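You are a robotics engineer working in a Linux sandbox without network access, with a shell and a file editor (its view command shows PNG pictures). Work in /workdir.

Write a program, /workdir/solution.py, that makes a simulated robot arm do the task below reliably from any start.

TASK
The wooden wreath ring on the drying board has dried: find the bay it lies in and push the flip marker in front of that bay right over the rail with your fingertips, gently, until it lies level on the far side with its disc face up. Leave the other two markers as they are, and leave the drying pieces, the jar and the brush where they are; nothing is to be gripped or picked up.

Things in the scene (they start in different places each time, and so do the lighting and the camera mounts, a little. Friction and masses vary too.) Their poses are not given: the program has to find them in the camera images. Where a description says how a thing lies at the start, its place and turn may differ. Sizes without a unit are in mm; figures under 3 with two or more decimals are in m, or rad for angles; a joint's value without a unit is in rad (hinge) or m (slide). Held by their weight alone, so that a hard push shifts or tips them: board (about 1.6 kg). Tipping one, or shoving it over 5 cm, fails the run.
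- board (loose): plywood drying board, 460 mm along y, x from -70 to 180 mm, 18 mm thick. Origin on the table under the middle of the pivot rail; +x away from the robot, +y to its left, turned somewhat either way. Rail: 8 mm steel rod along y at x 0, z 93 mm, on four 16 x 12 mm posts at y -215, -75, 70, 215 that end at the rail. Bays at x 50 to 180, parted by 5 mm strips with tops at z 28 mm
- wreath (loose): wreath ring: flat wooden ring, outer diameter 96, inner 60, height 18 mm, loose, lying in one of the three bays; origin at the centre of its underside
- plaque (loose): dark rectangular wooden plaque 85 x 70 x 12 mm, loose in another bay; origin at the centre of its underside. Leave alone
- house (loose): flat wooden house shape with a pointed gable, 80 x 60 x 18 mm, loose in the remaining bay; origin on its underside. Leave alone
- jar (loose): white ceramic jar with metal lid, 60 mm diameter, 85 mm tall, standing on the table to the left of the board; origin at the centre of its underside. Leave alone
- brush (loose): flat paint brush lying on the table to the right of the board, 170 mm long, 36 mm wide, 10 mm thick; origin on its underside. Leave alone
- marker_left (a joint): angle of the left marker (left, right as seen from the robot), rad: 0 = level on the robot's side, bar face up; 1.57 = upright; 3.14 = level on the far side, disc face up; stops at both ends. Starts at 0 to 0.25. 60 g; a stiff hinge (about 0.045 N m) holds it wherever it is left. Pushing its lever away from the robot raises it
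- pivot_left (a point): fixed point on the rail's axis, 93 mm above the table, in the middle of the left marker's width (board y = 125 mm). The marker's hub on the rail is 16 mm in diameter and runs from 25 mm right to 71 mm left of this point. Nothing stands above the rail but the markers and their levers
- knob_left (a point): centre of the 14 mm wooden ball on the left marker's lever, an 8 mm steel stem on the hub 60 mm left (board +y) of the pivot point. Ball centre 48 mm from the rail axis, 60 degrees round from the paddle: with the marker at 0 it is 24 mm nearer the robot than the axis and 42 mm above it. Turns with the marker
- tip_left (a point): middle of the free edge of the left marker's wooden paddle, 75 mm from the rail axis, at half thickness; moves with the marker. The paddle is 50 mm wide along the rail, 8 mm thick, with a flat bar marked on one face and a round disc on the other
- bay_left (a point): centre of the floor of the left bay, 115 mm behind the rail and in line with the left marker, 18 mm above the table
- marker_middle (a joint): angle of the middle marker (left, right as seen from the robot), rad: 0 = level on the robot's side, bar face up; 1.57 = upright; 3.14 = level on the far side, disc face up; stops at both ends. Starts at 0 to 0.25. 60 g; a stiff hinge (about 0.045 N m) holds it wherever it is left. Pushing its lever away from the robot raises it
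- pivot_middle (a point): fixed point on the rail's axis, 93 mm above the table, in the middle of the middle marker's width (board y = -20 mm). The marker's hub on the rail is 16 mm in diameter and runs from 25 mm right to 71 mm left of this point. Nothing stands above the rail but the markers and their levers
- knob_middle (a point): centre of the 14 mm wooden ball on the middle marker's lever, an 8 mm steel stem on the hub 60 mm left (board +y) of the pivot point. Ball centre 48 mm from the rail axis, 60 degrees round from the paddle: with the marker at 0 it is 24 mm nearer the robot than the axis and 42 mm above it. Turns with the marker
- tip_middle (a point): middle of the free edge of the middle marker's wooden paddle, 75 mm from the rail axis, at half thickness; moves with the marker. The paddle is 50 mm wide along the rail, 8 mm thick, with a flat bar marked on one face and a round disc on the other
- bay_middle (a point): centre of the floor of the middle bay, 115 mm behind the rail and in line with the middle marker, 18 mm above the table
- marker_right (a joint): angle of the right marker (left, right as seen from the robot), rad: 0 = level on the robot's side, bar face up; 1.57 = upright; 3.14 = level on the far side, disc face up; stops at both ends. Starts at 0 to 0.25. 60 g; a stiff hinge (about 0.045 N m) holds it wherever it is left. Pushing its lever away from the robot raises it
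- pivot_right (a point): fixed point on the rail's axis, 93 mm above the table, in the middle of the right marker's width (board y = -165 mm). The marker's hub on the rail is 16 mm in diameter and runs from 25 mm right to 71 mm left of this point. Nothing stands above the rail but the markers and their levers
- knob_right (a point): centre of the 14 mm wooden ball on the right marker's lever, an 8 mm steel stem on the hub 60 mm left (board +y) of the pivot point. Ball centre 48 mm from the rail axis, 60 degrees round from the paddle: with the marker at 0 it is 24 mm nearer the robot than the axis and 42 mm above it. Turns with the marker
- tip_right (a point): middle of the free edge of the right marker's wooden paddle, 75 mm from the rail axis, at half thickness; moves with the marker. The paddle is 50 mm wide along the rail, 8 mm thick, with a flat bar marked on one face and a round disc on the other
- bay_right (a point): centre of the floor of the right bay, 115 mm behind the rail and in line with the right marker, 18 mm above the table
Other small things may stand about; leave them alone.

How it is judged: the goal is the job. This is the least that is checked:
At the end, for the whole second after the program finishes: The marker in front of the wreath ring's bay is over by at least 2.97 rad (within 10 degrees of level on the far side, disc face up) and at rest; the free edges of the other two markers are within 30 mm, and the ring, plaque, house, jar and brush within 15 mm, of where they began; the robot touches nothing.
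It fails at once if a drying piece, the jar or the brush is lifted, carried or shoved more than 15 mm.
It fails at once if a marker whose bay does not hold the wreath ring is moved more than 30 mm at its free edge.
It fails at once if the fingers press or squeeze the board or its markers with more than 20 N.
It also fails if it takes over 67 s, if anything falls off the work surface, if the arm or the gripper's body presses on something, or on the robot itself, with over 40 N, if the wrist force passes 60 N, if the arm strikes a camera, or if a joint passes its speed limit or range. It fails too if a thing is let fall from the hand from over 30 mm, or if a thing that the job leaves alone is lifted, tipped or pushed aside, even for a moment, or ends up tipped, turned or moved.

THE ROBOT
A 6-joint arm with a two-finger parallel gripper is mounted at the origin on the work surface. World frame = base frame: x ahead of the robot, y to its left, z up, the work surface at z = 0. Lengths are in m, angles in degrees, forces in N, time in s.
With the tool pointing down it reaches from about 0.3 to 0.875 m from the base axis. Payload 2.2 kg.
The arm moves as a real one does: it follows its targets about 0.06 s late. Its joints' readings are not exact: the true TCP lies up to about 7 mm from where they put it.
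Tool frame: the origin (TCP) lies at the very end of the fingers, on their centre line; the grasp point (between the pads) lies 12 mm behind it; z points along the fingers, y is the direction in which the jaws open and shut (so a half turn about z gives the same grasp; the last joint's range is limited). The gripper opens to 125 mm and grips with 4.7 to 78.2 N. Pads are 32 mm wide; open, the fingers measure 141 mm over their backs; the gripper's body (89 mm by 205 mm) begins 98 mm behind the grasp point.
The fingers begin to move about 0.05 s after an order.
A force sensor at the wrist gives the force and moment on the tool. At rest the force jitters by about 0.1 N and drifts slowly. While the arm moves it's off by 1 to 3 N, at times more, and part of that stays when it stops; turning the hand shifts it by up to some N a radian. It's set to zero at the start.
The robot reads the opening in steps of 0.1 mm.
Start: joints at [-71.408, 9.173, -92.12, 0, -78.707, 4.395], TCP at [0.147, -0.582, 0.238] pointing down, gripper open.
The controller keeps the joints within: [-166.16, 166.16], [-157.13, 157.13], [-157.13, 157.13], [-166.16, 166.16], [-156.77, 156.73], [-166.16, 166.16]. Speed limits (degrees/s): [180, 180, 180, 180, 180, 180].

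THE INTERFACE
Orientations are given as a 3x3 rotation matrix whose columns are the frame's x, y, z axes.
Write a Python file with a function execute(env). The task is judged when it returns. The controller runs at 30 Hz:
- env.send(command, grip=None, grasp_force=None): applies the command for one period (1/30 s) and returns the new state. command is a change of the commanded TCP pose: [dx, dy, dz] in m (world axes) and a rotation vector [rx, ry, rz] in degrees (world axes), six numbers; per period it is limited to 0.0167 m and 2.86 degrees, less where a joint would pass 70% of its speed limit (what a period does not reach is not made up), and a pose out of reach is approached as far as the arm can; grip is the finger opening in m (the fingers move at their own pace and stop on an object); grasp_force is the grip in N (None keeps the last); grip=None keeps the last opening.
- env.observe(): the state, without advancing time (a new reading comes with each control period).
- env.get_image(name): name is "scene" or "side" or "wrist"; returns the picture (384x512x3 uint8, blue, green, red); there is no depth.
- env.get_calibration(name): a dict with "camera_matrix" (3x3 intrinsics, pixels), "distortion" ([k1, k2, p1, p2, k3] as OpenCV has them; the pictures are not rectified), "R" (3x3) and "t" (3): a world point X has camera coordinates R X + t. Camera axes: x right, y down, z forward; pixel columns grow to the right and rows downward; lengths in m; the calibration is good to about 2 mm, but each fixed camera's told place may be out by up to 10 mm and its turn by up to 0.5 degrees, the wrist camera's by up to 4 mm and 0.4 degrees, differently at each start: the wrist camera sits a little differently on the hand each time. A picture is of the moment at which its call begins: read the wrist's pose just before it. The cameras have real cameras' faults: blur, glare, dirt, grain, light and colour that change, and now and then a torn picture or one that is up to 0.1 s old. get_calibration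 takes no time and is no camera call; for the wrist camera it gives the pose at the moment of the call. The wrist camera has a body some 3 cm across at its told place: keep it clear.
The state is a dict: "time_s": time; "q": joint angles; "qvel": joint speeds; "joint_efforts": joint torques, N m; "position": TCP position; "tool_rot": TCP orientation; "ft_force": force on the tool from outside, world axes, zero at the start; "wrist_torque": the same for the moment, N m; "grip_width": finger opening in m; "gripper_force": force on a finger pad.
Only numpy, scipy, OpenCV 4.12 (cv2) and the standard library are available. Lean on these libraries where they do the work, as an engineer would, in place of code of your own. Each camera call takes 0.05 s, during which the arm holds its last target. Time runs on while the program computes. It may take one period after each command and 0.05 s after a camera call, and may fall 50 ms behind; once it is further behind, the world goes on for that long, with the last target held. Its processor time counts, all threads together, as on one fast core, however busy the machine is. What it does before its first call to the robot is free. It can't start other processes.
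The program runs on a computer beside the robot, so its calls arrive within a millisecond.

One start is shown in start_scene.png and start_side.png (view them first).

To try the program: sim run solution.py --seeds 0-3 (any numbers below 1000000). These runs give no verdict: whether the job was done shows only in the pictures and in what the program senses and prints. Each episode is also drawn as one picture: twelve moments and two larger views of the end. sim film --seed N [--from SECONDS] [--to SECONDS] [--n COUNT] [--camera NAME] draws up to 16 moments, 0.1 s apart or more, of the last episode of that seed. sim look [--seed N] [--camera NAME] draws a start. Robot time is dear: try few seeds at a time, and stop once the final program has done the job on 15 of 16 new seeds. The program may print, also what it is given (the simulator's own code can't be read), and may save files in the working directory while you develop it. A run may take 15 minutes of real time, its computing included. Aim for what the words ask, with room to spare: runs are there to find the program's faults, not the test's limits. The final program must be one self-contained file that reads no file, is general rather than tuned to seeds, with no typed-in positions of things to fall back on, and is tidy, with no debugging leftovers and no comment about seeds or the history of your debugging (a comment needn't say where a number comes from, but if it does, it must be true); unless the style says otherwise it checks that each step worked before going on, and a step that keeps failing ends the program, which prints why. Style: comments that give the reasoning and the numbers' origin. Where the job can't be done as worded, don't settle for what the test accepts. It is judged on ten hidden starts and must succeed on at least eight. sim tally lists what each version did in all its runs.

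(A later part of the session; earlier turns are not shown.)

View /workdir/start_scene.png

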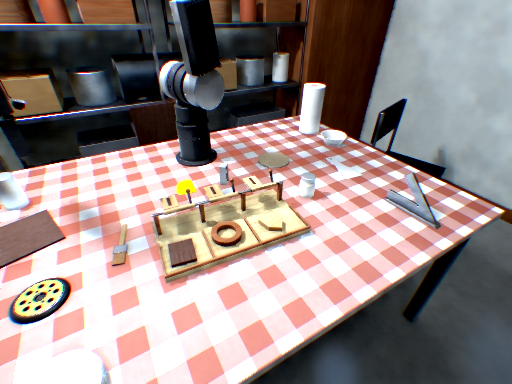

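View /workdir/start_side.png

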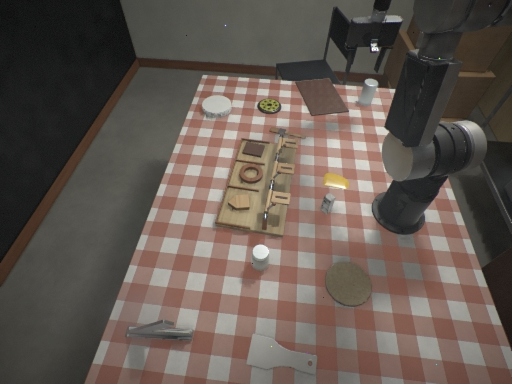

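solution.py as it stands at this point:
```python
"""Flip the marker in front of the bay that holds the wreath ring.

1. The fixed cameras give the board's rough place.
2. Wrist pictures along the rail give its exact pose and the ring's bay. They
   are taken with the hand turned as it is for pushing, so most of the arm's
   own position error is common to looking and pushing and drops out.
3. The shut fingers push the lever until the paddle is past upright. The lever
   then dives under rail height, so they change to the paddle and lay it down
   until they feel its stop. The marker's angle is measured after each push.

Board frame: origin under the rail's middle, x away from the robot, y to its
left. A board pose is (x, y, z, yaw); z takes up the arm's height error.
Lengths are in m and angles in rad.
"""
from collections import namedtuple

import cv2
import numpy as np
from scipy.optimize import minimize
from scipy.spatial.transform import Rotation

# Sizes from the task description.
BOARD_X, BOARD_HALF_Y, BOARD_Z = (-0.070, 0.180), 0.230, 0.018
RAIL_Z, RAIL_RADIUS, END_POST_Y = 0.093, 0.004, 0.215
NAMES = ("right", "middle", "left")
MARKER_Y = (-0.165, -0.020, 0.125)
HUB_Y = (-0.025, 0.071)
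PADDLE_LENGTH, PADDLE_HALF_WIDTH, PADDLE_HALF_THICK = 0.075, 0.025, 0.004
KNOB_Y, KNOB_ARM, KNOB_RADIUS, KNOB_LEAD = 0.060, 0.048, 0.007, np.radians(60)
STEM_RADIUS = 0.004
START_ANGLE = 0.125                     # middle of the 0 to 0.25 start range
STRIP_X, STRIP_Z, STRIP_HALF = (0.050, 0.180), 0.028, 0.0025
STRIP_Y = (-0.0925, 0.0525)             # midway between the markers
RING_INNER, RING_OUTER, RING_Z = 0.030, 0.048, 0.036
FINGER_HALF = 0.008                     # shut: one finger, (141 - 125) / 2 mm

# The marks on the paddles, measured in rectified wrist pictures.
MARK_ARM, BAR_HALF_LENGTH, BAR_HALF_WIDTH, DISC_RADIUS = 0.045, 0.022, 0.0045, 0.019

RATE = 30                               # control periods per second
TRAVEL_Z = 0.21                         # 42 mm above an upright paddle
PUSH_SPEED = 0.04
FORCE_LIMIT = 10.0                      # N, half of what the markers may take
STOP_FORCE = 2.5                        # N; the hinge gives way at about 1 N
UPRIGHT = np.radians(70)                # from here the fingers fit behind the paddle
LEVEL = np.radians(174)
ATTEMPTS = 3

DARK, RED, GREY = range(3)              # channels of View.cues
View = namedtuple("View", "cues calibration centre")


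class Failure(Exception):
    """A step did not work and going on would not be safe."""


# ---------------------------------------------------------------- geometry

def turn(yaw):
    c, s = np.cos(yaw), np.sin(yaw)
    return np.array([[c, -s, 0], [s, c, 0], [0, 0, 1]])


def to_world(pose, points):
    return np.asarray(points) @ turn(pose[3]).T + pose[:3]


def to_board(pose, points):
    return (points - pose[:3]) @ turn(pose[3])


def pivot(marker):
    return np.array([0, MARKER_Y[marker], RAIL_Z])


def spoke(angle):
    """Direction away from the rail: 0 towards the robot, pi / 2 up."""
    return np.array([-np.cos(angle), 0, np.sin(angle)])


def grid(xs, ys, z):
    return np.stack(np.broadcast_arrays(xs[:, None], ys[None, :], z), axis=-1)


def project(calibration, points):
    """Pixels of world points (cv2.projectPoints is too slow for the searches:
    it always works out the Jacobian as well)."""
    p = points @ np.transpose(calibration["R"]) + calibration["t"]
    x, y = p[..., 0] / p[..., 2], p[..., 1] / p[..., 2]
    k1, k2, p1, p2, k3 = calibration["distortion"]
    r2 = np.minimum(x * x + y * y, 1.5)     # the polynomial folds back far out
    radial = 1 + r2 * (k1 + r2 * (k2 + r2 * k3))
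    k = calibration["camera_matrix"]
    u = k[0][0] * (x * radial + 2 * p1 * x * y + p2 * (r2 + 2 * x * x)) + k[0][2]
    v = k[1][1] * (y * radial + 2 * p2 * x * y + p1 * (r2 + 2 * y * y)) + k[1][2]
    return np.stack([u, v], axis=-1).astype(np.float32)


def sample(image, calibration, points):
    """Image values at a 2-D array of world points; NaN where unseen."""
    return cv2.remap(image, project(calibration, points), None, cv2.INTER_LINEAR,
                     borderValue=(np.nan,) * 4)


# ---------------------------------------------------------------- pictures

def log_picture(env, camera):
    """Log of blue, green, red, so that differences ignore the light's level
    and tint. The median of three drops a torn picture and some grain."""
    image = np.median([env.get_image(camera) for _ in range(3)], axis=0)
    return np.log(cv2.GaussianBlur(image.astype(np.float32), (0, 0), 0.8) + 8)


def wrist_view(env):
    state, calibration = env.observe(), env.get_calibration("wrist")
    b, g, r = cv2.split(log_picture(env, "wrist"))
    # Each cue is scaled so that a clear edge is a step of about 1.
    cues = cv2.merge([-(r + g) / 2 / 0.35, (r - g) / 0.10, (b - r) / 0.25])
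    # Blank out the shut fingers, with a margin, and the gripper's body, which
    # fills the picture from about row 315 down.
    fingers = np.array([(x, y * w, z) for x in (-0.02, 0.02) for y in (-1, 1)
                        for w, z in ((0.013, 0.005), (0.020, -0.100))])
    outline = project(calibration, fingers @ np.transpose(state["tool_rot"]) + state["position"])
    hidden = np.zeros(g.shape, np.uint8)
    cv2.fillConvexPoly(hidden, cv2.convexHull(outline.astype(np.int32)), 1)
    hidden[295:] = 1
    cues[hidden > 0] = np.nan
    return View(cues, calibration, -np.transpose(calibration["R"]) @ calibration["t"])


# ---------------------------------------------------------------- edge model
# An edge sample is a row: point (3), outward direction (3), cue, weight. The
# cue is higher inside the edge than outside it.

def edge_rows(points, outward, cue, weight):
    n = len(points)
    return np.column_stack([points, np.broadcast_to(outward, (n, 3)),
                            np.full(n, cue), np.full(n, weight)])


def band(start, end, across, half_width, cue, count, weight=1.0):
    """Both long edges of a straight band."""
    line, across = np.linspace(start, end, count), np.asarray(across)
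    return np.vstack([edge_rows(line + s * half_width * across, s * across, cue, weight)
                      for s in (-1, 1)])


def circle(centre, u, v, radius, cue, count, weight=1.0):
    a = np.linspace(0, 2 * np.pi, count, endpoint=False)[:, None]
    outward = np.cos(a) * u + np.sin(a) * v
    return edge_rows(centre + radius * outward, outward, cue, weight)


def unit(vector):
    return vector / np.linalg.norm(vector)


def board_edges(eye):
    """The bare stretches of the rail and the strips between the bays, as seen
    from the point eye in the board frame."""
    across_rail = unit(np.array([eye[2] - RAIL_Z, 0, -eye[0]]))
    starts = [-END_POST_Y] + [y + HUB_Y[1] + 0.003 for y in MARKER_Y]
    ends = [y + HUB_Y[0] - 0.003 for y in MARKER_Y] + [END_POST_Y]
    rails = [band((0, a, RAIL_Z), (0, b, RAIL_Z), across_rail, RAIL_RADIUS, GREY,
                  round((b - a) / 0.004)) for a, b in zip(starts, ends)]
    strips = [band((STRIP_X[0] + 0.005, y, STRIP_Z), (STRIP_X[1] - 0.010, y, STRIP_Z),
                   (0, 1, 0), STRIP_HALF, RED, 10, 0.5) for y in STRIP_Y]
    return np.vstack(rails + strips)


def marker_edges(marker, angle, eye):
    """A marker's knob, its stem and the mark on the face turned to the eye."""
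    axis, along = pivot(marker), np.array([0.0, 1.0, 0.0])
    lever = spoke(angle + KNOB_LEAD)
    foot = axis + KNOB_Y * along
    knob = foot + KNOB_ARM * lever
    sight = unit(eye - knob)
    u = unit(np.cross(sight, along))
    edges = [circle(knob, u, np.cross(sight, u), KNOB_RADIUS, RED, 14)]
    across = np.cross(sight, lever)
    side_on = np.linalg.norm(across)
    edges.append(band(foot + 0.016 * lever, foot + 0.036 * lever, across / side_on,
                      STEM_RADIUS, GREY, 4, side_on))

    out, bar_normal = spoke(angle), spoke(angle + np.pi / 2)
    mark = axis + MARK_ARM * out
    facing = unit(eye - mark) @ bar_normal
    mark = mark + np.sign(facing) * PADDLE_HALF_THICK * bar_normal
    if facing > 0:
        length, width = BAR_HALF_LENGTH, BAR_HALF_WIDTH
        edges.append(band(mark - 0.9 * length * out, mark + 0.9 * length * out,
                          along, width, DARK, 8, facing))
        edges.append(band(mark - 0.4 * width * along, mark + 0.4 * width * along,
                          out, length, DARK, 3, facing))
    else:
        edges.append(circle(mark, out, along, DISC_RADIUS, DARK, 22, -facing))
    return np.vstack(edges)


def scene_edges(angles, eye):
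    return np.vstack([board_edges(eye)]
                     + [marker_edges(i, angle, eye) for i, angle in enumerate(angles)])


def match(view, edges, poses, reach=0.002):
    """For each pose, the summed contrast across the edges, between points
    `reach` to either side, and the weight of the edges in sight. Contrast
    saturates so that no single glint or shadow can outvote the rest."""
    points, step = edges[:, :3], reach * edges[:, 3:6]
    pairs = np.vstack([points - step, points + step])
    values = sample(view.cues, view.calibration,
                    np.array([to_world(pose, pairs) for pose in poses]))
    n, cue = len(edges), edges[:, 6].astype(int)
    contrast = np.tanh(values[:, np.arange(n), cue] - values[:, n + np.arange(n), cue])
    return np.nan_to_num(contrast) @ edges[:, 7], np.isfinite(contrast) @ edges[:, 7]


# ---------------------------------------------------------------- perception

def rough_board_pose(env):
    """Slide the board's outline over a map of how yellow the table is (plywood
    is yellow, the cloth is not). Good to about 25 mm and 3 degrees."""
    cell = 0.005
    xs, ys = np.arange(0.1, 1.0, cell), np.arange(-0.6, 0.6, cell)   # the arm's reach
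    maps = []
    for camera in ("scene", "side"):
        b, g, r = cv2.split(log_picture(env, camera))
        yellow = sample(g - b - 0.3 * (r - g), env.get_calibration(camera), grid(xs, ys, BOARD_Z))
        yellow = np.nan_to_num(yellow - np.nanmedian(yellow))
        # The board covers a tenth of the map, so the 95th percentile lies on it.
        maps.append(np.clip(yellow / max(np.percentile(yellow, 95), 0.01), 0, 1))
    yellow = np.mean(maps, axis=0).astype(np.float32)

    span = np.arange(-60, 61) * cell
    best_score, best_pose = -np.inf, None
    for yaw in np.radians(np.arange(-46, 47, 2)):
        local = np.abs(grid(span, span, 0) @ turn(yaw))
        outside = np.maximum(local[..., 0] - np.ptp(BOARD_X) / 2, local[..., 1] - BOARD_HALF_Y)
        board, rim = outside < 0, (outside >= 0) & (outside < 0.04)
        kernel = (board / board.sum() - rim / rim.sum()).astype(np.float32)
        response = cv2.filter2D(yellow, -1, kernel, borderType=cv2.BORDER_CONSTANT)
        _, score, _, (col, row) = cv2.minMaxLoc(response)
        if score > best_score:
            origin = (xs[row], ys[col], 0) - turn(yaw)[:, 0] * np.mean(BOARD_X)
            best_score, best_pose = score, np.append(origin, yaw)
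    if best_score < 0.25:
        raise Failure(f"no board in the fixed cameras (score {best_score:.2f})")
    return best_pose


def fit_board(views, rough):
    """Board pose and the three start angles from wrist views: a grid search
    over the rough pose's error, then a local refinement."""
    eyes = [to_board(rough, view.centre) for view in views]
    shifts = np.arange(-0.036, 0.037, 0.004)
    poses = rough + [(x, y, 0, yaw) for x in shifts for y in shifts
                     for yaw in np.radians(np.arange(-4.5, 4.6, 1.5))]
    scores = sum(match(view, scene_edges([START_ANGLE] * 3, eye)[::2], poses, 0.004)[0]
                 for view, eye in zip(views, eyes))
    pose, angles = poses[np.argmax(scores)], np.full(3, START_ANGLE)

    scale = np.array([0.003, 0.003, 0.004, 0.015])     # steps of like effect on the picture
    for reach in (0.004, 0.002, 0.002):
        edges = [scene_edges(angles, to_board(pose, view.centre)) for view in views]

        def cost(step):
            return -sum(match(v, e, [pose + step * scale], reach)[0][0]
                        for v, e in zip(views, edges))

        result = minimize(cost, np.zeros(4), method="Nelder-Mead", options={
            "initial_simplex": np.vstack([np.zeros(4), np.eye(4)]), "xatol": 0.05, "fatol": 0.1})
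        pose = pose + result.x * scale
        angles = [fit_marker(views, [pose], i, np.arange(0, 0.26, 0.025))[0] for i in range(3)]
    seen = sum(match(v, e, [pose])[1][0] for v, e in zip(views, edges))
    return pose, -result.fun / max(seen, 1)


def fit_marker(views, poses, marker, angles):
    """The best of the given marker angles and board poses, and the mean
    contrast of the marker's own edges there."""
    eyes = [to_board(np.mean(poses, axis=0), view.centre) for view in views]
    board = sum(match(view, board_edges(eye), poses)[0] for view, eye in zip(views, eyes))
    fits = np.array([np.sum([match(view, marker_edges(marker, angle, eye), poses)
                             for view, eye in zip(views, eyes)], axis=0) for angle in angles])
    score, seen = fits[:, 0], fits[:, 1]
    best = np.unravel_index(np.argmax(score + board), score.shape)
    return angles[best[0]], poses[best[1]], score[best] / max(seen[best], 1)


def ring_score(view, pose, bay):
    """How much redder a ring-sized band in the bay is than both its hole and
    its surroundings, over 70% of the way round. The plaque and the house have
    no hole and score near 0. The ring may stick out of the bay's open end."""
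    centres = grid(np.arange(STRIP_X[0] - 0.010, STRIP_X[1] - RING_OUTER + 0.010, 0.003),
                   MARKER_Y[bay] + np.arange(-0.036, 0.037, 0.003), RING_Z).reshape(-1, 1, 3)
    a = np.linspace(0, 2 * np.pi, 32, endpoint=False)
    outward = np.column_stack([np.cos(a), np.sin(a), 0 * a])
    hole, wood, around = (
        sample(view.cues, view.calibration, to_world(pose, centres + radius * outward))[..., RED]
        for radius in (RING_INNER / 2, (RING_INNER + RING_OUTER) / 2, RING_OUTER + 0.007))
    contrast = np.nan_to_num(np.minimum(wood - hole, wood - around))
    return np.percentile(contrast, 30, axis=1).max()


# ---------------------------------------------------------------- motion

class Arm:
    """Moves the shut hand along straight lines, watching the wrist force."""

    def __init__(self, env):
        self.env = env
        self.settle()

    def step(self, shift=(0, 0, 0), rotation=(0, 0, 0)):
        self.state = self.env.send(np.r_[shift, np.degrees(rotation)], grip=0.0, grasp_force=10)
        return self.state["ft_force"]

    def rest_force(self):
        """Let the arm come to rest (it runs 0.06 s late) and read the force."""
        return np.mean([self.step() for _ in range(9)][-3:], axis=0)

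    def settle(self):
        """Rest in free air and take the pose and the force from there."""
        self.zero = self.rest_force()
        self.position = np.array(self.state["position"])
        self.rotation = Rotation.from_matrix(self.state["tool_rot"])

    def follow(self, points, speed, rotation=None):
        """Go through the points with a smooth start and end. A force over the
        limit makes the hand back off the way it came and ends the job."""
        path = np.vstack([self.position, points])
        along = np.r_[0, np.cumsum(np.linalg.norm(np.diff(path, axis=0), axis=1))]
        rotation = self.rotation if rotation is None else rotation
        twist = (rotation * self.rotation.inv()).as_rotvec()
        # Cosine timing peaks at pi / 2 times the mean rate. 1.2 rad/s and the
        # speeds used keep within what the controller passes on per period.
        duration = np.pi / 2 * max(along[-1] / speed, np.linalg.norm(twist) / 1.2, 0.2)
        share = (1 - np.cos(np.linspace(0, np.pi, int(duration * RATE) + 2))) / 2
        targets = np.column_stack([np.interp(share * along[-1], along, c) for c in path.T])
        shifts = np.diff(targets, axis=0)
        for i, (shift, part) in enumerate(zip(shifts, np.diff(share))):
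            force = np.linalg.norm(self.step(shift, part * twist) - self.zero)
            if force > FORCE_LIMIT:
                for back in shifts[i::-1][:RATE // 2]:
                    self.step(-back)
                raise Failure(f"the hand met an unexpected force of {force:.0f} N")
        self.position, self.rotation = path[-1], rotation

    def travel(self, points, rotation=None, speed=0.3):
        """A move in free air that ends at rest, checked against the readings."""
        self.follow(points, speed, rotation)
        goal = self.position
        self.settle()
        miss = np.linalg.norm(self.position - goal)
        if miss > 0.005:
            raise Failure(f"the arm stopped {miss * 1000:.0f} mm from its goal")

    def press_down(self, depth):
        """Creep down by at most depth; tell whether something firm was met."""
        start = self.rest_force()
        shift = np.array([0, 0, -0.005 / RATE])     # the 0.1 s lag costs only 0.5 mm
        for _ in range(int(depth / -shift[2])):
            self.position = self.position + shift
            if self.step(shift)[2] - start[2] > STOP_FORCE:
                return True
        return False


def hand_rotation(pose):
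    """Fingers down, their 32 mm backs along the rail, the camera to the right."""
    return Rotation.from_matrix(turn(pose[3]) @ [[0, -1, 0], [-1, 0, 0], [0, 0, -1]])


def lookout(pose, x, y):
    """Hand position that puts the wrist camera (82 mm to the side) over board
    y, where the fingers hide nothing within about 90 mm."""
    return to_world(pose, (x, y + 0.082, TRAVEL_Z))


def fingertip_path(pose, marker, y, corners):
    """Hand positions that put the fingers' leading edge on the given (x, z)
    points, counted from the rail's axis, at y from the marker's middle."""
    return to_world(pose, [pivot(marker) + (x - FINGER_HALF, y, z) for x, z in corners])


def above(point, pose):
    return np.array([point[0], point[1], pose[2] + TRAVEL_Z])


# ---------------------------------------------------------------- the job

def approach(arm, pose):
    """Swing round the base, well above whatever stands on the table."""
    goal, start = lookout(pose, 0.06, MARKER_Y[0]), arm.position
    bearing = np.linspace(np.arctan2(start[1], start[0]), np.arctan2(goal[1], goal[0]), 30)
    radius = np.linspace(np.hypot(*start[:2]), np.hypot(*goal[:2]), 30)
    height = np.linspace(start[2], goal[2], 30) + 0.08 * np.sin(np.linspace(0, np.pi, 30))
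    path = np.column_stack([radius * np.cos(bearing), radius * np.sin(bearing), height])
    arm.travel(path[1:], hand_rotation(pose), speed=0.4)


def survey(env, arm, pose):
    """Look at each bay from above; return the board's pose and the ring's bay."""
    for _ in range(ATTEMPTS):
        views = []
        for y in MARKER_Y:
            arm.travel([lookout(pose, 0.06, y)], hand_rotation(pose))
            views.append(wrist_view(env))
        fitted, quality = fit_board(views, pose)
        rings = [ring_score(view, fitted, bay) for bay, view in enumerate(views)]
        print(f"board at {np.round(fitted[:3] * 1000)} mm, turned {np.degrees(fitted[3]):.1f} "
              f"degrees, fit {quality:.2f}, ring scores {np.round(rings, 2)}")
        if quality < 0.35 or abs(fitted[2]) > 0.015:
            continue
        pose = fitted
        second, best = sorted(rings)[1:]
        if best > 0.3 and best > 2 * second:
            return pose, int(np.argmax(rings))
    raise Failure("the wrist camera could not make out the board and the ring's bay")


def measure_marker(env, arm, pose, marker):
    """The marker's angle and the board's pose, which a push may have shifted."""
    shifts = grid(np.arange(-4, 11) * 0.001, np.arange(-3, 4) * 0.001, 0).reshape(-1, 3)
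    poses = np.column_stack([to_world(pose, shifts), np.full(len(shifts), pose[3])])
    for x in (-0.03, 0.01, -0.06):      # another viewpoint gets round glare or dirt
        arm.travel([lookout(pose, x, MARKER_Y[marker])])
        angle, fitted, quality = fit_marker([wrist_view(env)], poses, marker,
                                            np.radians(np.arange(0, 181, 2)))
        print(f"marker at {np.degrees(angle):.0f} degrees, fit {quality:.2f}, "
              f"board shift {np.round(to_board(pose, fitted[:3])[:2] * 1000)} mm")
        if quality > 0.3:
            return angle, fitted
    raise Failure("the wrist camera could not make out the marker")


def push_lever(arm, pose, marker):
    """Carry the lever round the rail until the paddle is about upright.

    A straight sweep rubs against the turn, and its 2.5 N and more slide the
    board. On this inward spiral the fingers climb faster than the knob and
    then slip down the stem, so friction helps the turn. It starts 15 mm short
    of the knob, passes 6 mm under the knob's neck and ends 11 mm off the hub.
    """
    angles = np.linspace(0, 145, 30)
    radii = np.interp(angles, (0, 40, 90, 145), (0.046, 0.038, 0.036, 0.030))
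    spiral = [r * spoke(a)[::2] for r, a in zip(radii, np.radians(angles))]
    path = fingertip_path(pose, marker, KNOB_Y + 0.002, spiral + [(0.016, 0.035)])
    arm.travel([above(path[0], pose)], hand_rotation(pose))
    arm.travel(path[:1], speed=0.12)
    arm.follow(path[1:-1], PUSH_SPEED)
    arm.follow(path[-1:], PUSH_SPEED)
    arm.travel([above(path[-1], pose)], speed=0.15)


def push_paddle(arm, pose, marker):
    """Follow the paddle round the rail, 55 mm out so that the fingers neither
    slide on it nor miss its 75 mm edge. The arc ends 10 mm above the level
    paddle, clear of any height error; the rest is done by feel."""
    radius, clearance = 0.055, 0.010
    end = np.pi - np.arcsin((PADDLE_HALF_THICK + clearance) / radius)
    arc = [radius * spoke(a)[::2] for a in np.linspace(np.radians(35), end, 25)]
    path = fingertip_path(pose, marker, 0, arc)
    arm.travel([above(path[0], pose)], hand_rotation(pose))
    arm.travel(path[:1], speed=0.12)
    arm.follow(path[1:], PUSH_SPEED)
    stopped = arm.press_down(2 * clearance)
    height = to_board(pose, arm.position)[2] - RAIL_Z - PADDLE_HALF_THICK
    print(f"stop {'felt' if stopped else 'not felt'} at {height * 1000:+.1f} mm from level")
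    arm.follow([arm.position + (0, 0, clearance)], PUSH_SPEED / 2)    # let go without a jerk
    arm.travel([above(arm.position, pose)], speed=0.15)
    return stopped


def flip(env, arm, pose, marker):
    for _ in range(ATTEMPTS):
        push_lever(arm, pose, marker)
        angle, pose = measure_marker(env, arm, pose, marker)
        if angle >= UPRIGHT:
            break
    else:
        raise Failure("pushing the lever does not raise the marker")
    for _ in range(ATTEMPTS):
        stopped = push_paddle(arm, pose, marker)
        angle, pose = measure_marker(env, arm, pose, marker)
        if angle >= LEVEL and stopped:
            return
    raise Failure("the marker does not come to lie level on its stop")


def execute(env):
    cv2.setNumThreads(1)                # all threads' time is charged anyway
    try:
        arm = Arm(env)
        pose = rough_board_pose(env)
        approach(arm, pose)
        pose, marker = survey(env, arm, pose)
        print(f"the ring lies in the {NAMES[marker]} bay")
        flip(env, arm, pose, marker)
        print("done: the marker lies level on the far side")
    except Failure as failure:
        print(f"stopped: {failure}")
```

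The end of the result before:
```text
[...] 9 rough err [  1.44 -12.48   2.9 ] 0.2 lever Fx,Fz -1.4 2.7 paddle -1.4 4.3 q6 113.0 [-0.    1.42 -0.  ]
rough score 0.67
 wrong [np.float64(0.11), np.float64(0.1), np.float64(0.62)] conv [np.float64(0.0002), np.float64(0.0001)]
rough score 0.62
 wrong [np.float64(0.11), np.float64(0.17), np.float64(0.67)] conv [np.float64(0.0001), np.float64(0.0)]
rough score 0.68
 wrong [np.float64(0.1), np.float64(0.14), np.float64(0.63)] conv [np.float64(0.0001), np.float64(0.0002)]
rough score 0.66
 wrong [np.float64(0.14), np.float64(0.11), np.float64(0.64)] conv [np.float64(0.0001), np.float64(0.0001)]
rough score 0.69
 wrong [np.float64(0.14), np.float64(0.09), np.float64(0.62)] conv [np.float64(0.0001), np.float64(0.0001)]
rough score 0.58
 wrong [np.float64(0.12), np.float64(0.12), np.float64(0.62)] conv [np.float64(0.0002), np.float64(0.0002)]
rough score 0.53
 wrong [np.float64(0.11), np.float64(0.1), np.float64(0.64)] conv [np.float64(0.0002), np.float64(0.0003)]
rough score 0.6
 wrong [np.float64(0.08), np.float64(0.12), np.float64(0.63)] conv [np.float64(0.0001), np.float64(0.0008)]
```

```bash
cd /workdir; python3 - <<'E'
s=open('solution.py').read()
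a=s.index("    A straight sweep rubs"); b=s.index('    """\n    angles = np.linspace(0, 145')
s=s[:a]+'''    Rubbing against the turn would take enough force to slide the loose board.
    On this inward spiral the fingers climb faster than the knob and then slip
    down the stem, so friction helps the turn. It starts 15 mm short of the
    knob, passes 6 mm under the knob's neck and ends 11 mm off the hub.
'''+s[b:]
s=s.replace('''until the paddle is past upright. The lever
   then dives''','''until the paddle is about upright. The lever
   then dives''')
s=s.replace('''Board pose and the three start angles from wrist views: a grid search
    over the rough pose's error, then a local refinement."""''','''Board pose from wrist views, and the mean edge contrast there: a grid
    search over the rough pose's error, then a local refinement in turns with
    the markers' start angles."""''')
s=s.replace("ATTEMPTS = 3\n","""ATTEMPTS = 3

# Least scores accepted, about half of what a true match gives in poor light.
MIN_OUTLINE, MIN_BOARD_FIT, MIN_MARKER_FIT, MIN_RING = 0.25, 0.35, 0.3, 0.3
""")
s=s.replace("best_score < 0.25","best_score < MIN_OUTLINE").replace("quality < 0.35","quality < MIN_BOARD_FIT").replace("quality > 0.3:","quality > MIN_MARKER_FIT:").replace("best > 0.3 and","best > MIN_RING and")
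s=s.replace("abs(fitted[2]) > 0.015:\n","abs(fitted[2]) > MAX_HEIGHT_ERROR:\n").replace("0.25, 0.35, 0.3, 0.3\n","0.25, 0.35, 0.3, 0.3\nMAX_HEIGHT_ERROR = 0.015                # arm 7 mm, camera mount 4 mm, and some spare\n")
open('solution.py','w').write(s)
E
sed -n 1,60p solution.py; sed -n '/^def approach/,$p' solution.py; sim run solution.py --seeds 100-107
```

```text
"""Flip the marker in front of the bay that holds the wreath ring.

1. The fixed cameras give the board's rough place.
2. Wrist pictures along the rail give its exact pose and the ring's bay. They
   are taken with the hand turned as it is for pushing, so most of the arm's
   own position error is common to looking and pushing and drops out.
3. The shut fingers push the lever until the paddle is about upright. The lever
   then dives under rail height, so they change to the paddle and lay it down
   until they feel its stop. The marker's angle is measured after each push.

Board frame: origin under the rail's middle, x away from the robot, y to its
left. A board pose is (x, y, z, yaw); z takes up the arm's height error.
Lengths are in m and angles in rad.
"""
from collections import namedtuple

import cv2
import numpy as np
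from scipy.optimize import minimize
from scipy.spatial.transform import Rotation

# Sizes from the task description.
BOARD_X, BOARD_HALF_Y, BOARD_Z = (-0.070, 0.180), 0.230, 0.018
RAIL_Z, RAIL_RADIUS, END_POST_Y = 0.093, 0.004, 0.215
NAMES = ("right", "middle", "left")
MARKER_Y = (-0.165, -0.020, 0.125)
HUB_Y = (-0.025, 0.071)
PADDLE_LENGTH, PADDLE_HALF_WIDTH, PADDLE_HALF_THICK = 0.075, 0.025, 0.004
KNOB_Y, KNOB_ARM, KNOB_RADIUS, KNOB_LEAD = 0.060, 0.048, 0.007, np.radians(60)
STEM_RADIUS = 0.004
START_ANGLE = 0.125                     # middle of the 0 to 0.25 start range
STRIP_X, STRIP_Z, STRIP_HALF = (0.050, 0.180), 0.028, 0.0025
STRIP_Y = (-0.0925, 0.0525)             # midway between the markers
RING_INNER, RING_OUTER, RING_Z = 0.030, 0.048, 0.036
FINGER_HALF = 0.008                     # shut: one finger, (141 - 125) / 2 mm

# The marks on the paddles, measured in rectified wrist pictures.
MARK_ARM, BAR_HALF_LENGTH, BAR_HALF_WIDTH, DISC_RADIUS = 0.045, 0.022, 0.0045, 0.019

RATE = 30                               # control periods per second
TRAVEL_Z = 0.21                         # 42 mm above an upright paddle
PUSH_SPEED = 0.04
FORCE_LIMIT = 10.0                      # N, half of what the markers may take
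STOP_FORCE = 2.5                        # N; the hinge gives way at about 1 N
UPRIGHT = np.radians(70)                # from here the fingers fit behind the paddle
LEVEL = np.radians(174)
ATTEMPTS = 3

# Least scores accepted, about half of what a true match gives in poor light.
MIN_OUTLINE, MIN_BOARD_FIT, MIN_MARKER_FIT, MIN_RING = 0.25, 0.35, 0.3, 0.3
MAX_HEIGHT_ERROR = 0.015                # arm 7 mm, camera mount 4 mm, and some spare

DARK, RED, GREY = range(3)              # channels of View.cues
View = namedtuple("View", "cues calibration centre")


class Failure(Exception):
    """A step did not work and going on would not be safe."""


def approach(arm, pose):
    """Swing round the base, well above whatever stands on the table."""
    goal, start = lookout(pose, 0.06, MARKER_Y[0]), arm.position
    bearing = np.linspace(np.arctan2(start[1], start[0]), np.arctan2(goal[1], goal[0]), 30)
    radius = np.linspace(np.hypot(*start[:2]), np.hypot(*goal[:2]), 30)
    height = np.linspace(start[2], goal[2], 30) + 0.08 * np.sin(np.linspace(0, np.pi, 30))
    path = np.column_stack([radius * np.cos(bearing), radius * np.sin(bearing), height])
    arm.travel(path[1:], hand_rotation(pose), speed=0.4)


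def survey(env, arm, pose):
    """Look at each bay from above; return the board's pose and the ring's bay."""
    for _ in range(ATTEMPTS):
        views = []
        for y in MARKER_Y:
            arm.travel([lookout(pose, 0.06, y)], hand_rotation(pose))
            views.append(wrist_view(env))
        fitted, quality = fit_board(views, pose)
        rings = [ring_score(view, fitted, bay) for bay, view in enumerate(views)]
        print(f"board at {np.round(fitted[:3] * 1000)} mm, turned {np.degrees(fitted[3]):.1f} "
              f"degrees, fit {quality:.2f}, ring scores {np.round(rings, 2)}")
        if quality < MIN_BOARD_FIT or abs(fitted[2]) > MAX_HEIGHT_ERROR:
            continue
        pose = fitted
        second, best = sorted(rings)[1:]
        if best > MIN_RING and best > 2 * second:
            return pose, int(np.argmax(rings))
    raise Failure("the wrist camera could not make out the board and the ring's bay")


def measure_marker(env, arm, pose, marker):
    """The marker's angle and the board's pose, which a push may have shifted."""
    shifts = grid(np.arange(-4, 11) * 0.001, np.arange(-3, 4) * 0.001, 0).reshape(-1, 3)
    poses = np.column_stack([to_world(pose, shifts), np.full(len(shifts), pose[3])])
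    for x in (-0.03, 0.01, -0.06):      # another viewpoint gets round glare or dirt
        arm.travel([lookout(pose, x, MARKER_Y[marker])])
        angle, fitted, quality = fit_marker([wrist_view(env)], poses, marker,
                                            np.radians(np.arange(0, 181, 2)))
        print(f"marker at {np.degrees(angle):.0f} degrees, fit {quality:.2f}, "
              f"board shift {np.round(to_board(pose, fitted[:3])[:2] * 1000)} mm")
        if quality > MIN_MARKER_FIT:
            return angle, fitted
    raise Failure("the wrist camera could not make out the marker")


def push_lever(arm, pose, marker):
    """Carry the lever round the rail until the paddle is about upright.

    Rubbing against the turn would take enough force to slide the loose board.
    On this inward spiral the fingers climb faster than the knob and then slip
    down the stem, so friction helps the turn. It starts 15 mm short of the
    knob, passes 6 mm under the knob's neck and ends 11 mm off the hub.
    """
    angles = np.linspace(0, 145, 30)
    radii = np.interp(angles, (0, 40, 90, 145), (0.046, 0.038, 0.036, 0.030))
    spiral = [r * spoke(a)[::2] for r, a in zip(radii, np.radians(angles))]
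    path = fingertip_path(pose, marker, KNOB_Y + 0.002, spiral + [(0.016, 0.035)])
    arm.travel([above(path[0], pose)], hand_rotation(pose))
    arm.travel(path[:1], speed=0.12)
    arm.follow(path[1:-1], PUSH_SPEED)
    arm.follow(path[-1:], PUSH_SPEED)
    arm.travel([above(path[-1], pose)], speed=0.15)


def push_paddle(arm, pose, marker):
    """Follow the paddle round the rail, 55 mm out so that the fingers neither
    slide on it nor miss its 75 mm edge. The arc ends 10 mm above the level
    paddle, clear of any height error; the rest is done by feel."""
    radius, clearance = 0.055, 0.010
    end = np.pi - np.arcsin((PADDLE_HALF_THICK + clearance) / radius)
    arc = [radius * spoke(a)[::2] for a in np.linspace(np.radians(35), end, 25)]
    path = fingertip_path(pose, marker, 0, arc)
    arm.travel([above(path[0], pose)], hand_rotation(pose))
    arm.travel(path[:1], speed=0.12)
    arm.follow(path[1:], PUSH_SPEED)
    stopped = arm.press_down(2 * clearance)
    height = to_board(pose, arm.position)[2] - RAIL_Z - PADDLE_HALF_THICK
    print(f"stop {'felt' if stopped else 'not felt'} at {height * 1000:+.1f} mm from level")
    arm.follow([arm.position + (0, 0, clearance)], PUSH_SPEED / 2)    # let go without a jerk
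    arm.travel([above(arm.position, pose)], speed=0.15)
    return stopped


def flip(env, arm, pose, marker):
    for _ in range(ATTEMPTS):
        push_lever(arm, pose, marker)
        angle, pose = measure_marker(env, arm, pose, marker)
        if angle >= UPRIGHT:
            break
    else:
        raise Failure("pushing the lever does not raise the marker")
    for _ in range(ATTEMPTS):
        stopped = push_paddle(arm, pose, marker)
        angle, pose = measure_marker(env, arm, pose, marker)
        if angle >= LEVEL and stopped:
            return
    raise Failure("the marker does not come to lie level on its stop")


def execute(env):
    cv2.setNumThreads(1)                # all threads' time is charged anyway
    try:
        arm = Arm(env)
        pose = rough_board_pose(env)
        approach(arm, pose)
        pose, marker = survey(env, arm, pose)
        print(f"the ring lies in the {NAMES[marker]} bay")
        flip(env, arm, pose, marker)
        print("done: the marker lies level on the far side")
    except Failure as failure:
        print(f"stopped: {failure}")
seed 100: ran (30.97 s, 0.62 s of it while the program computed)
  peaks (forces smoothed over 0.04 s; joint_speed as a share of its limit): {'wrist_N': 3.92, 'joint_speed': 0.3}
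  printed:
    board at [560. -64.  -5.] mm, turned -13.4 degrees, fit 0.68, ring scores [-0.04  1.28 -0.04]
    the ring lies in the middle bay
    marker at 92 degrees, fit 0.73, board shift [0. 1.] mm
    stop felt at +0.7 mm from level
    marker at 180 degrees, fit 0.71, board shift [0. 0.] mm
    done: the marker lies level on the far side
seed 101: ran (31.93 s, 0.62 s of it while the program computed)
  peaks (forces smoothed over 0.04 s; joint_speed as a share of its limit): {'wrist_N': 4.6, 'joint_speed': 0.24}
  printed:
    board at [561. -24.  -5.] mm, turned 3.1 degrees, fit 0.75, ring scores [ 1.49 -0.04 -0.  ]
    the ring lies in the right bay
    marker at 92 degrees, fit 0.70, board shift [-1.  1.] mm
    stop felt at +0.3 mm from level
    marker at 180 degrees, fit 0.71, board shift [1. 1.] mm
    done: the marker lies level on the far side
seed 102: ran (30.17 s, 0.65 s of it while the program computed)
  peaks (forces smoothed over 0.04 s; joint_speed as a share of its limit): {'wrist_N': 3.2, 'joint_speed': 0.33}
  printed:
    board at [549. -70.  -9.] mm, turned -19.4 degrees, fit 0.71, ring scores [-0.01  1.15 -0.  ]
    the ring lies in the middle bay
    marker at 102 degrees, fit 0.50, board shift [-0.  2.] mm
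    stop felt at +4.2 mm from level
    marker at 180 degrees, fit 0.53, board shift [0. 0.] mm
    done: the marker lies level on the far side
seed 103: ran (30.88 s, 0.5 s of it while the program computed)
  peaks (forces smoothed over 0.04 s; joint_speed as a share of its limit): {'wrist_N': 4.63, 'joint_speed': 0.24}
  printed:
    board at [504.  35.  -5.] mm, turned 18.5 degrees, fit 0.74, ring scores [ 0.03 -0.07  1.19]
    the ring lies in the left bay
    marker at 90 degrees, fit 0.74, board shift [0. 1.] mm
    stop felt at +0.5 mm from level
    marker at 178 degrees, fit 0.73, board shift [-0. -1.] mm
    done: the marker lies level on the far side
seed 104: ran (31.17 s, 0.48 s of it while the program computed)
  peaks (forces smoothed over 0.04 s; joint_speed as a share of its limit): {'wrist_N': 4.09, 'joint_speed': 0.27}
  printed:
    board at [557.  61.  -6.] mm, turned -7.4 degrees, fit 0.75, ring scores [-0.    1.75 -0.01]
    the ring lies in the middle bay
    marker at 92 degrees, fit 0.74, board shift [1. 1.] mm
    stop felt at +1.2 mm from level
    marker at 180 degrees, fit 0.72, board shift [0. 0.] mm
    done: the marker lies level on the far side
seed 105: ran (32.02 s, 0.5 s of it while the program computed)
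  peaks (forces smoothed over 0.04 s; joint_speed as a share of its limit): {'wrist_N': 4.82, 'joint_speed': 0.26}
  printed:
    board at [541. 117.  -6.] mm, turned -2.8 degrees, fit 0.75, ring scores [ 1.32  0.08 -0.1 ]
    the ring lies in the right bay
    marker at 88 degrees, fit 0.58, board shift [0. 1.] mm
    stop felt at +1.3 mm from level
    marker at 180 degrees, fit 0.62, board shift [0. 0.] mm
    done: the marker lies level on the far side
seed 106: ran (31.32 s, 0.51 s of it while the program computed)
  peaks (forces smoothed over 0.04 s; joint_speed as a share of its limit): {'wrist_N': 4.14, 'joint_speed': 0.26}
  printed:
    board at [535.  26.  -4.] mm, turned -1.9 degrees, fit 0.79, ring scores [-0.03  1.55 -0.02]
    the ring lies in the middle bay
    marker at 88 degrees, fit 0.68, board shift [0. 1.] mm
    stop felt at -0.5 mm from level
    marker at 178 degrees, fit 0.70, board shift [0. 0.] mm
    done: the marker lies level on the far side
seed 107: ran (30.32 s, 0.57 s of it while the program computed)
  peaks (forces smoothed over 0.04 s; joint_speed as a share of its limit): {'wrist_N': 4.39, 'joint_speed': 0.29}
  printed:
    board at [525.  32.  -8.] mm, turned -8.7 degrees, fit 0.82, ring scores [0.03 0.05 1.96]
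    the ring lies in the left bay
    marker at 94 degrees, fit 0.88, board shift [2. 1.] mm
    stop felt at +3.5 mm from level
    marker at 178 degrees, fit 0.74, board shift [-1.  0.] mm
    done: the marker lies level on the far side
seed 100 drawn, picture: /workdir/pics/film_21_100.png
seed 101 drawn, picture: /workdir/pics/film_21_101.png
seed 102 drawn, picture: /workdir/pics/film_21_102.png
seed 103 drawn, picture: /workdir/pics/film_21_103.png
seed 104 drawn, picture: /workdir/pics/film_21_104.png
seed 105 drawn, picture: /workdir/pics/film_21_105.png
seed 106 drawn, picture: /workdir/pics/film_21_106.png
seed 107 drawn, picture: /workdir/pics/film_21_107.png
8 run
```

```bash
cd /workdir; sim run solution.py --seeds 108-115 | grep -v drawn; sim tally; python3 - <<'E'
import cv2,glob,numpy as np
for name,rng in (('m.png',range(100,108)),('m2.png',range(108,116))):
    t=[]
    for s in rng:
        im=cv2.imread(sorted(glob.glob(f'pics/film_*_{s}.png'))[-1])
        a=cv2.resize(im[45:175,70:230],(400,325),interpolation=cv2.INTER_CUBIC); b=cv2.resize(im[495:625,970:1130],(400,325),interpolation=cv2.INTER_CUBIC)
        c=cv2.resize(im[675:,:600],(433,325)); d=cv2.resize(im[780:1030,770:1050],(364,325),interpolation=cv2.INTER_CUBIC)
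        r=np.hstack([a,b,c,d]); cv2.putText(r,str(s),(5,25),0,.9,(0,255,255),2); t.append(cv2.resize(r,None,fx=.63,fy=.63,interpolation=cv2.INTER_AREA))
    cv2.imwrite(name,np.hstack([np.vstack(t[:4]),np.vstack(t[4:])]))
E
```

View /workdir/m.png

View /workdir/m2.png

```text
seed 108: ran (30.46 s, 0.57 s of it while the program computed)
  peaks (forces smoothed over 0.04 s; joint_speed as a share of its limit): {'wrist_N': 3.71, 'joint_speed': 0.26}
  printed:
    board at [539. 103.  -8.] mm, turned -2.7 degrees, fit 0.76, ring scores [-0.05  0.01  0.61]
    the ring lies in the left bay
    marker at 96 degrees, fit 0.64, board shift [1. 1.] mm
    stop felt at +3.5 mm from level
    marker at 180 degrees, fit 0.66, board shift [-1. -1.] mm
    done: the marker lies level on the far side
seed 109: ran (31.19 s, 0.64 s of it while the program computed)
  peaks (forces smoothed over 0.04 s; joint_speed as a share of its limit): {'wrist_N': 4.85, 'joint_speed': 0.24}
  printed:
    board at [471. 134.  -5.] mm, turned 7.9 degrees, fit 0.78, ring scores [-0.01 -0.06  1.15]
    the ring lies in the left bay
    marker at 84 degrees, fit 0.77, board shift [ 1. -0.] mm
    stop felt at +0.8 mm from level
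    marker at 180 degrees, fit 0.69, board shift [0. 0.] mm
    done: the marker lies level on the far side
seed 110: ran (31.36 s, 0.57 s of it while the program computed)
  peaks (forces smoothed over 0.04 s; joint_speed as a share of its limit): {'wrist_N': 4.61, 'joint_speed': 0.24}
  printed:
    board at [ 527. -105.   -3.] mm, turned 5.4 degrees, fit 0.71, ring scores [-0.02  1.08  0.03]
    the ring lies in the middle bay
    marker at 86 degrees, fit 0.64, board shift [0. 1.] mm
    stop felt at -2.0 mm from level
    marker at 180 degrees, fit 0.66, board shift [0. 1.] mm
    done: the marker lies level on the far side
seed 111: ran (31.69 s, 0.64 s of it while the program computed)
  peaks (forces smoothed over 0.04 s; joint_speed as a share of its limit): {'wrist_N': 4.62, 'joint_speed': 0.25}
  printed:
    board at [521. -65.  -6.] mm, turned 17.4 degrees, fit 0.77, ring scores [ 1.63  0.04 -0.02]
    the ring lies in the right bay
    marker at 92 degrees, fit 0.71, board shift [-1.  1.] mm
    stop felt at +1.2 mm from level
    marker at 178 degrees, fit 0.75, board shift [0. 1.] mm
    done: the marker lies level on the far side
seed 112: ran (31.64 s, 0.69 s of it while the program computed)
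  peaks (forces smoothed over 0.04 s; joint_speed as a share of its limit): {'wrist_N': 4.15, 'joint_speed': 0.26}
  printed:
    board at [553.  95.  -5.] mm, turned -4.8 degrees, fit 0.77, ring scores [-0.01  1.44 -0.04]
    the ring lies in the middle bay
    marker at 88 degrees, fit 0.68, board shift [-0.  2.] mm
    stop felt at +0.3 mm from level
    marker at 180 degrees, fit 0.64, board shift [0. 0.] mm
    done: the marker lies level on the far side
seed 113: ran (32.02 s, 0.7 s of it while the program computed)
  peaks (forces smoothed over 0.04 s; joint_speed as a share of its limit): {'wrist_N': 4.76, 'joint_speed': 0.22}
  printed:
    board at [517.   4.  -6.] mm, turned 12.7 degrees, fit 0.76, ring scores [ 1.4  -0.03 -0.04]
    the ring lies in the right bay
    marker at 90 degrees, fit 0.68, board shift [-1.  1.] mm
    stop felt at +1.0 mm from level
    marker at 180 degrees, fit 0.68, board shift [ 1. -0.] mm
    done: the marker lies level on the far side
seed 114: ran (30.81 s, 0.72 s of it while the program computed)
  peaks (forces smoothed over 0.04 s; joint_speed as a share of its limit): {'wrist_N': 4.74, 'joint_speed': 0.26}
  printed:
    board at [ 558. -139.   -6.] mm, turned -2.7 degrees, fit 0.76, ring scores [-0.06  1.02 -0.05]
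    the ring lies in the middle bay
    marker at 92 degrees, fit 0.56, board shift [-0.  1.] mm
    stop felt at +1.3 mm from level
    marker at 180 degrees, fit 0.68, board shift [-0.  1.] mm
    done: the marker lies level on the far side
seed 115: ran (30.47 s, 0.56 s of it while the program computed)
  peaks (forces smoothed over 0.04 s; joint_speed as a share of its limit): {'wrist_N': 3.28, 'joint_speed': 0.3}
  printed:
    board at [538. -71. -10.] mm, turned -12.1 degrees, fit 0.80, ring scores [ 1.26  0.01 -0.06]
    the ring lies in the right bay
    marker at 100 degrees, fit 0.64, board shift [0. 0.] mm
    stop felt at +5.3 mm from level
    marker at 180 degrees, fit 0.65, board shift [1. 1.] mm
    done: the marker lies level on the far side
8 run
version 1, probe0.py: 1 runs, on seeds 1; peak wrist force 0 N, highest fall 0 mm, largest shift of a thing to be left alone 0 mm
version 2, probe1.py: 2 runs, on seeds 1-2; peak wrist force 2 N, highest fall 0 mm, largest shift of a thing to be left alone 0 mm
version 3, rec.py: 10 runs, on seeds 1-8; peak wrist force 6 N, highest fall 0 mm, largest shift of a thing to be left alone 8 mm
version 4, solution.py as it stands: 16 runs, on seeds 100-115; peak wrist force 5 N, highest fall 0 mm, largest shift of a thing to be left alone 0 mm
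```

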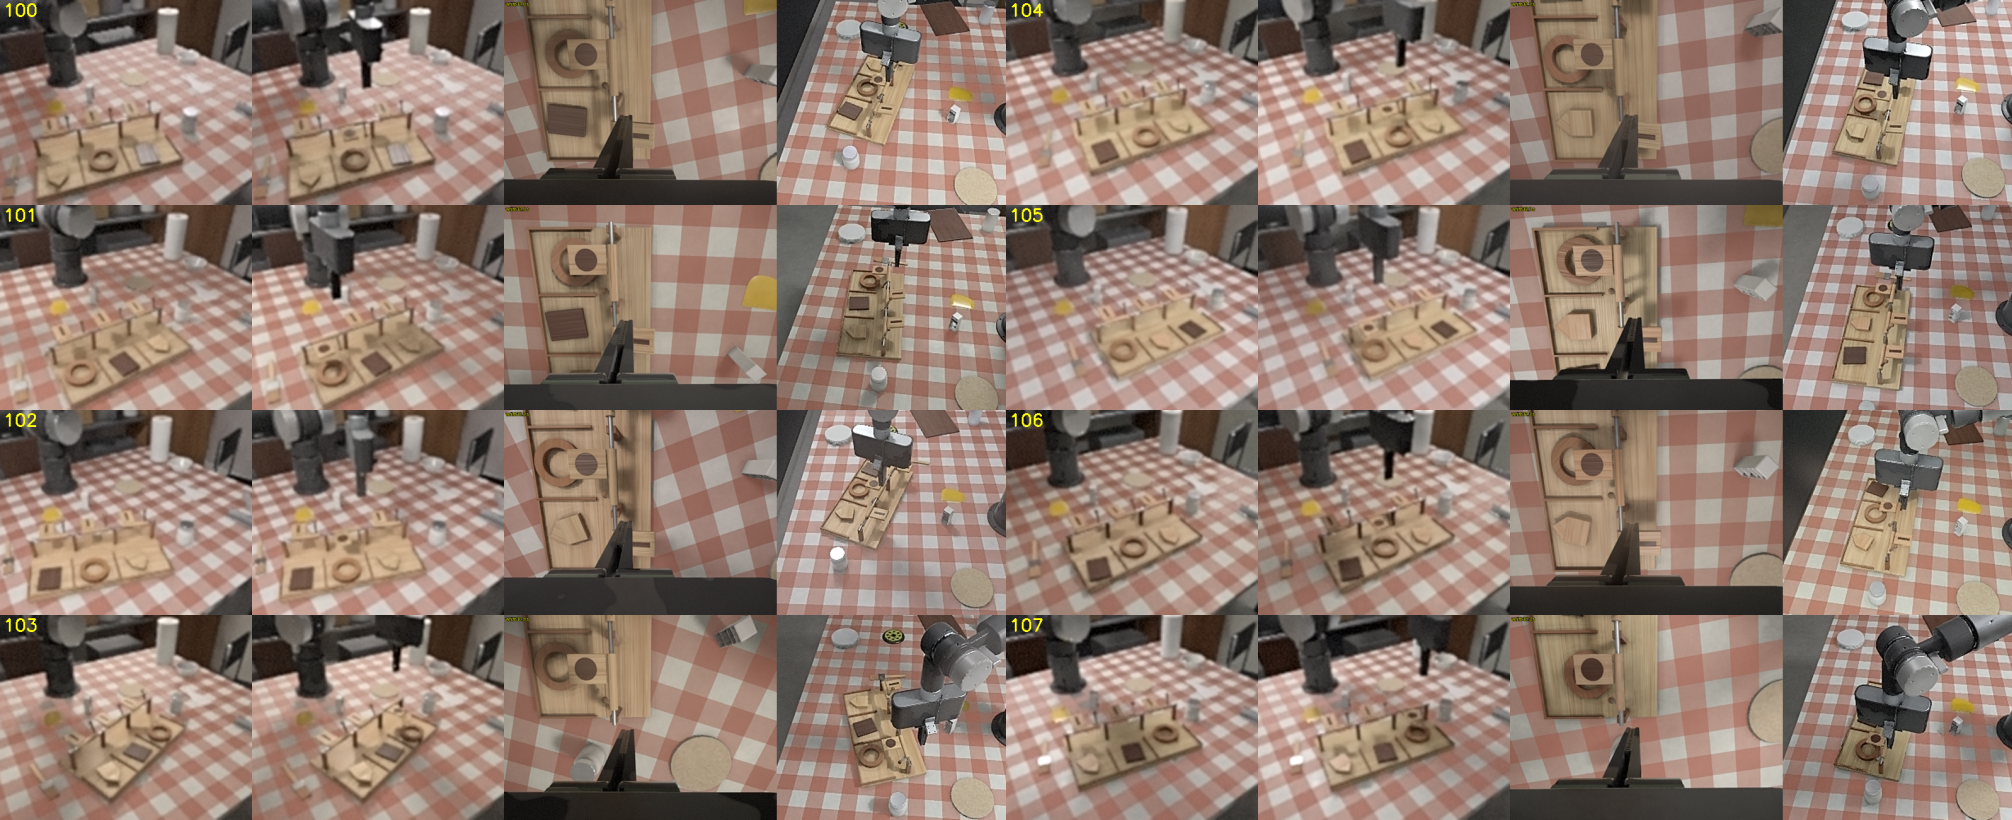

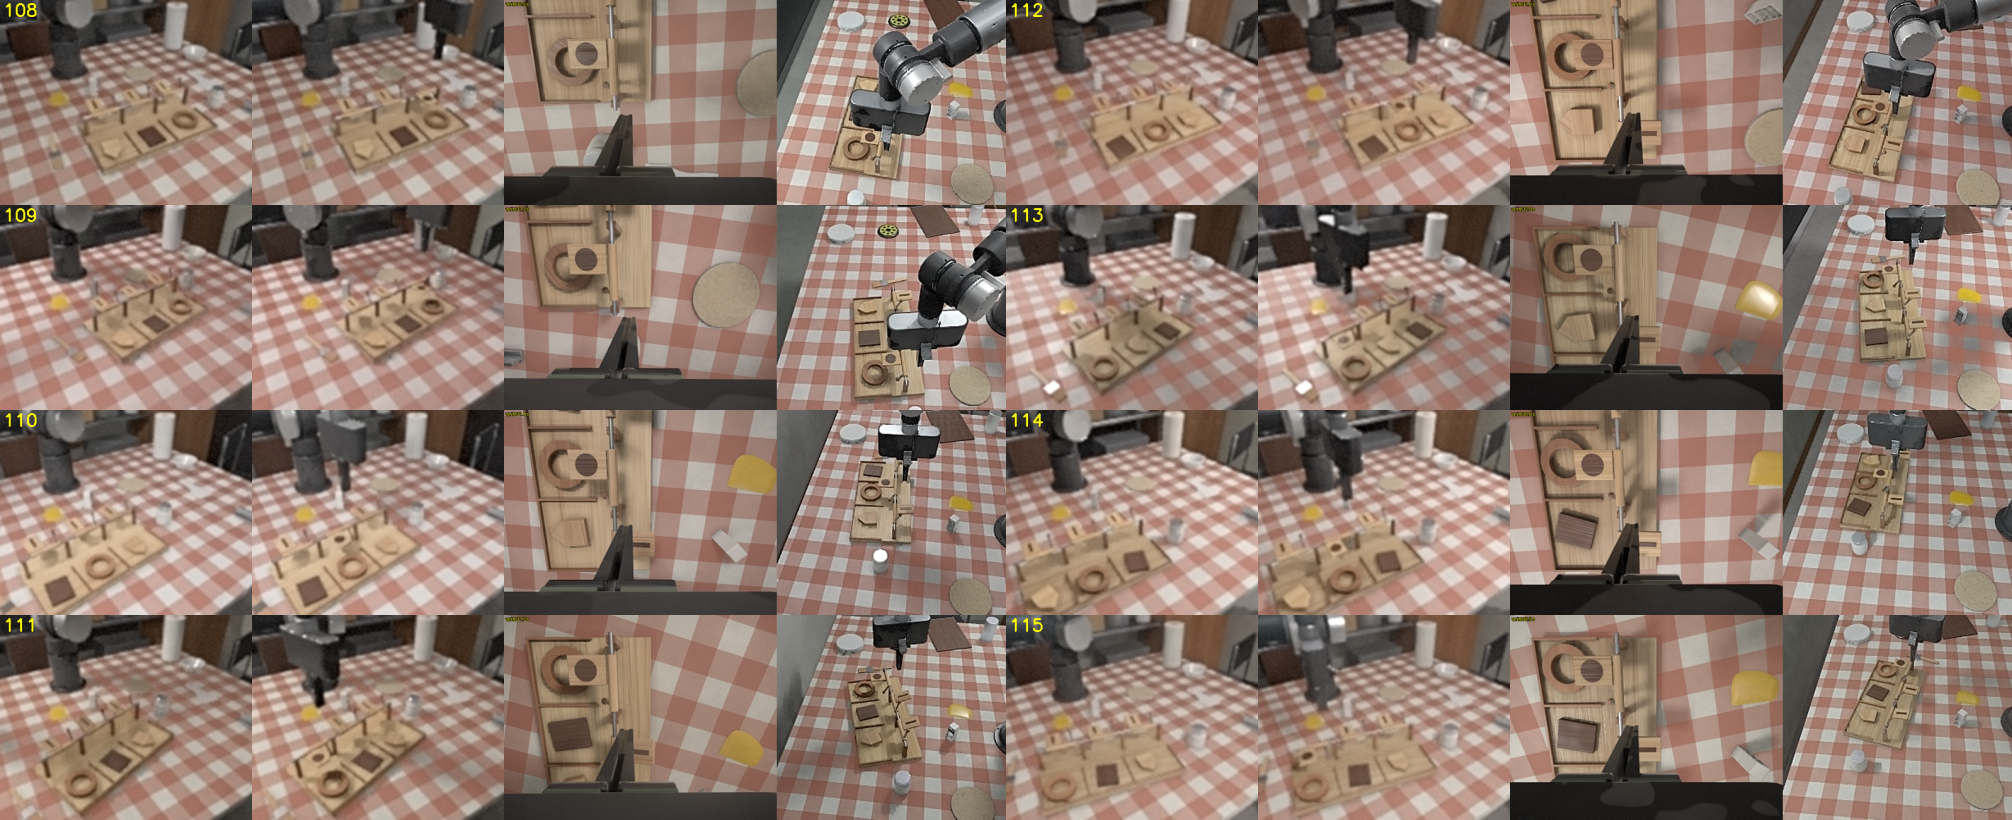

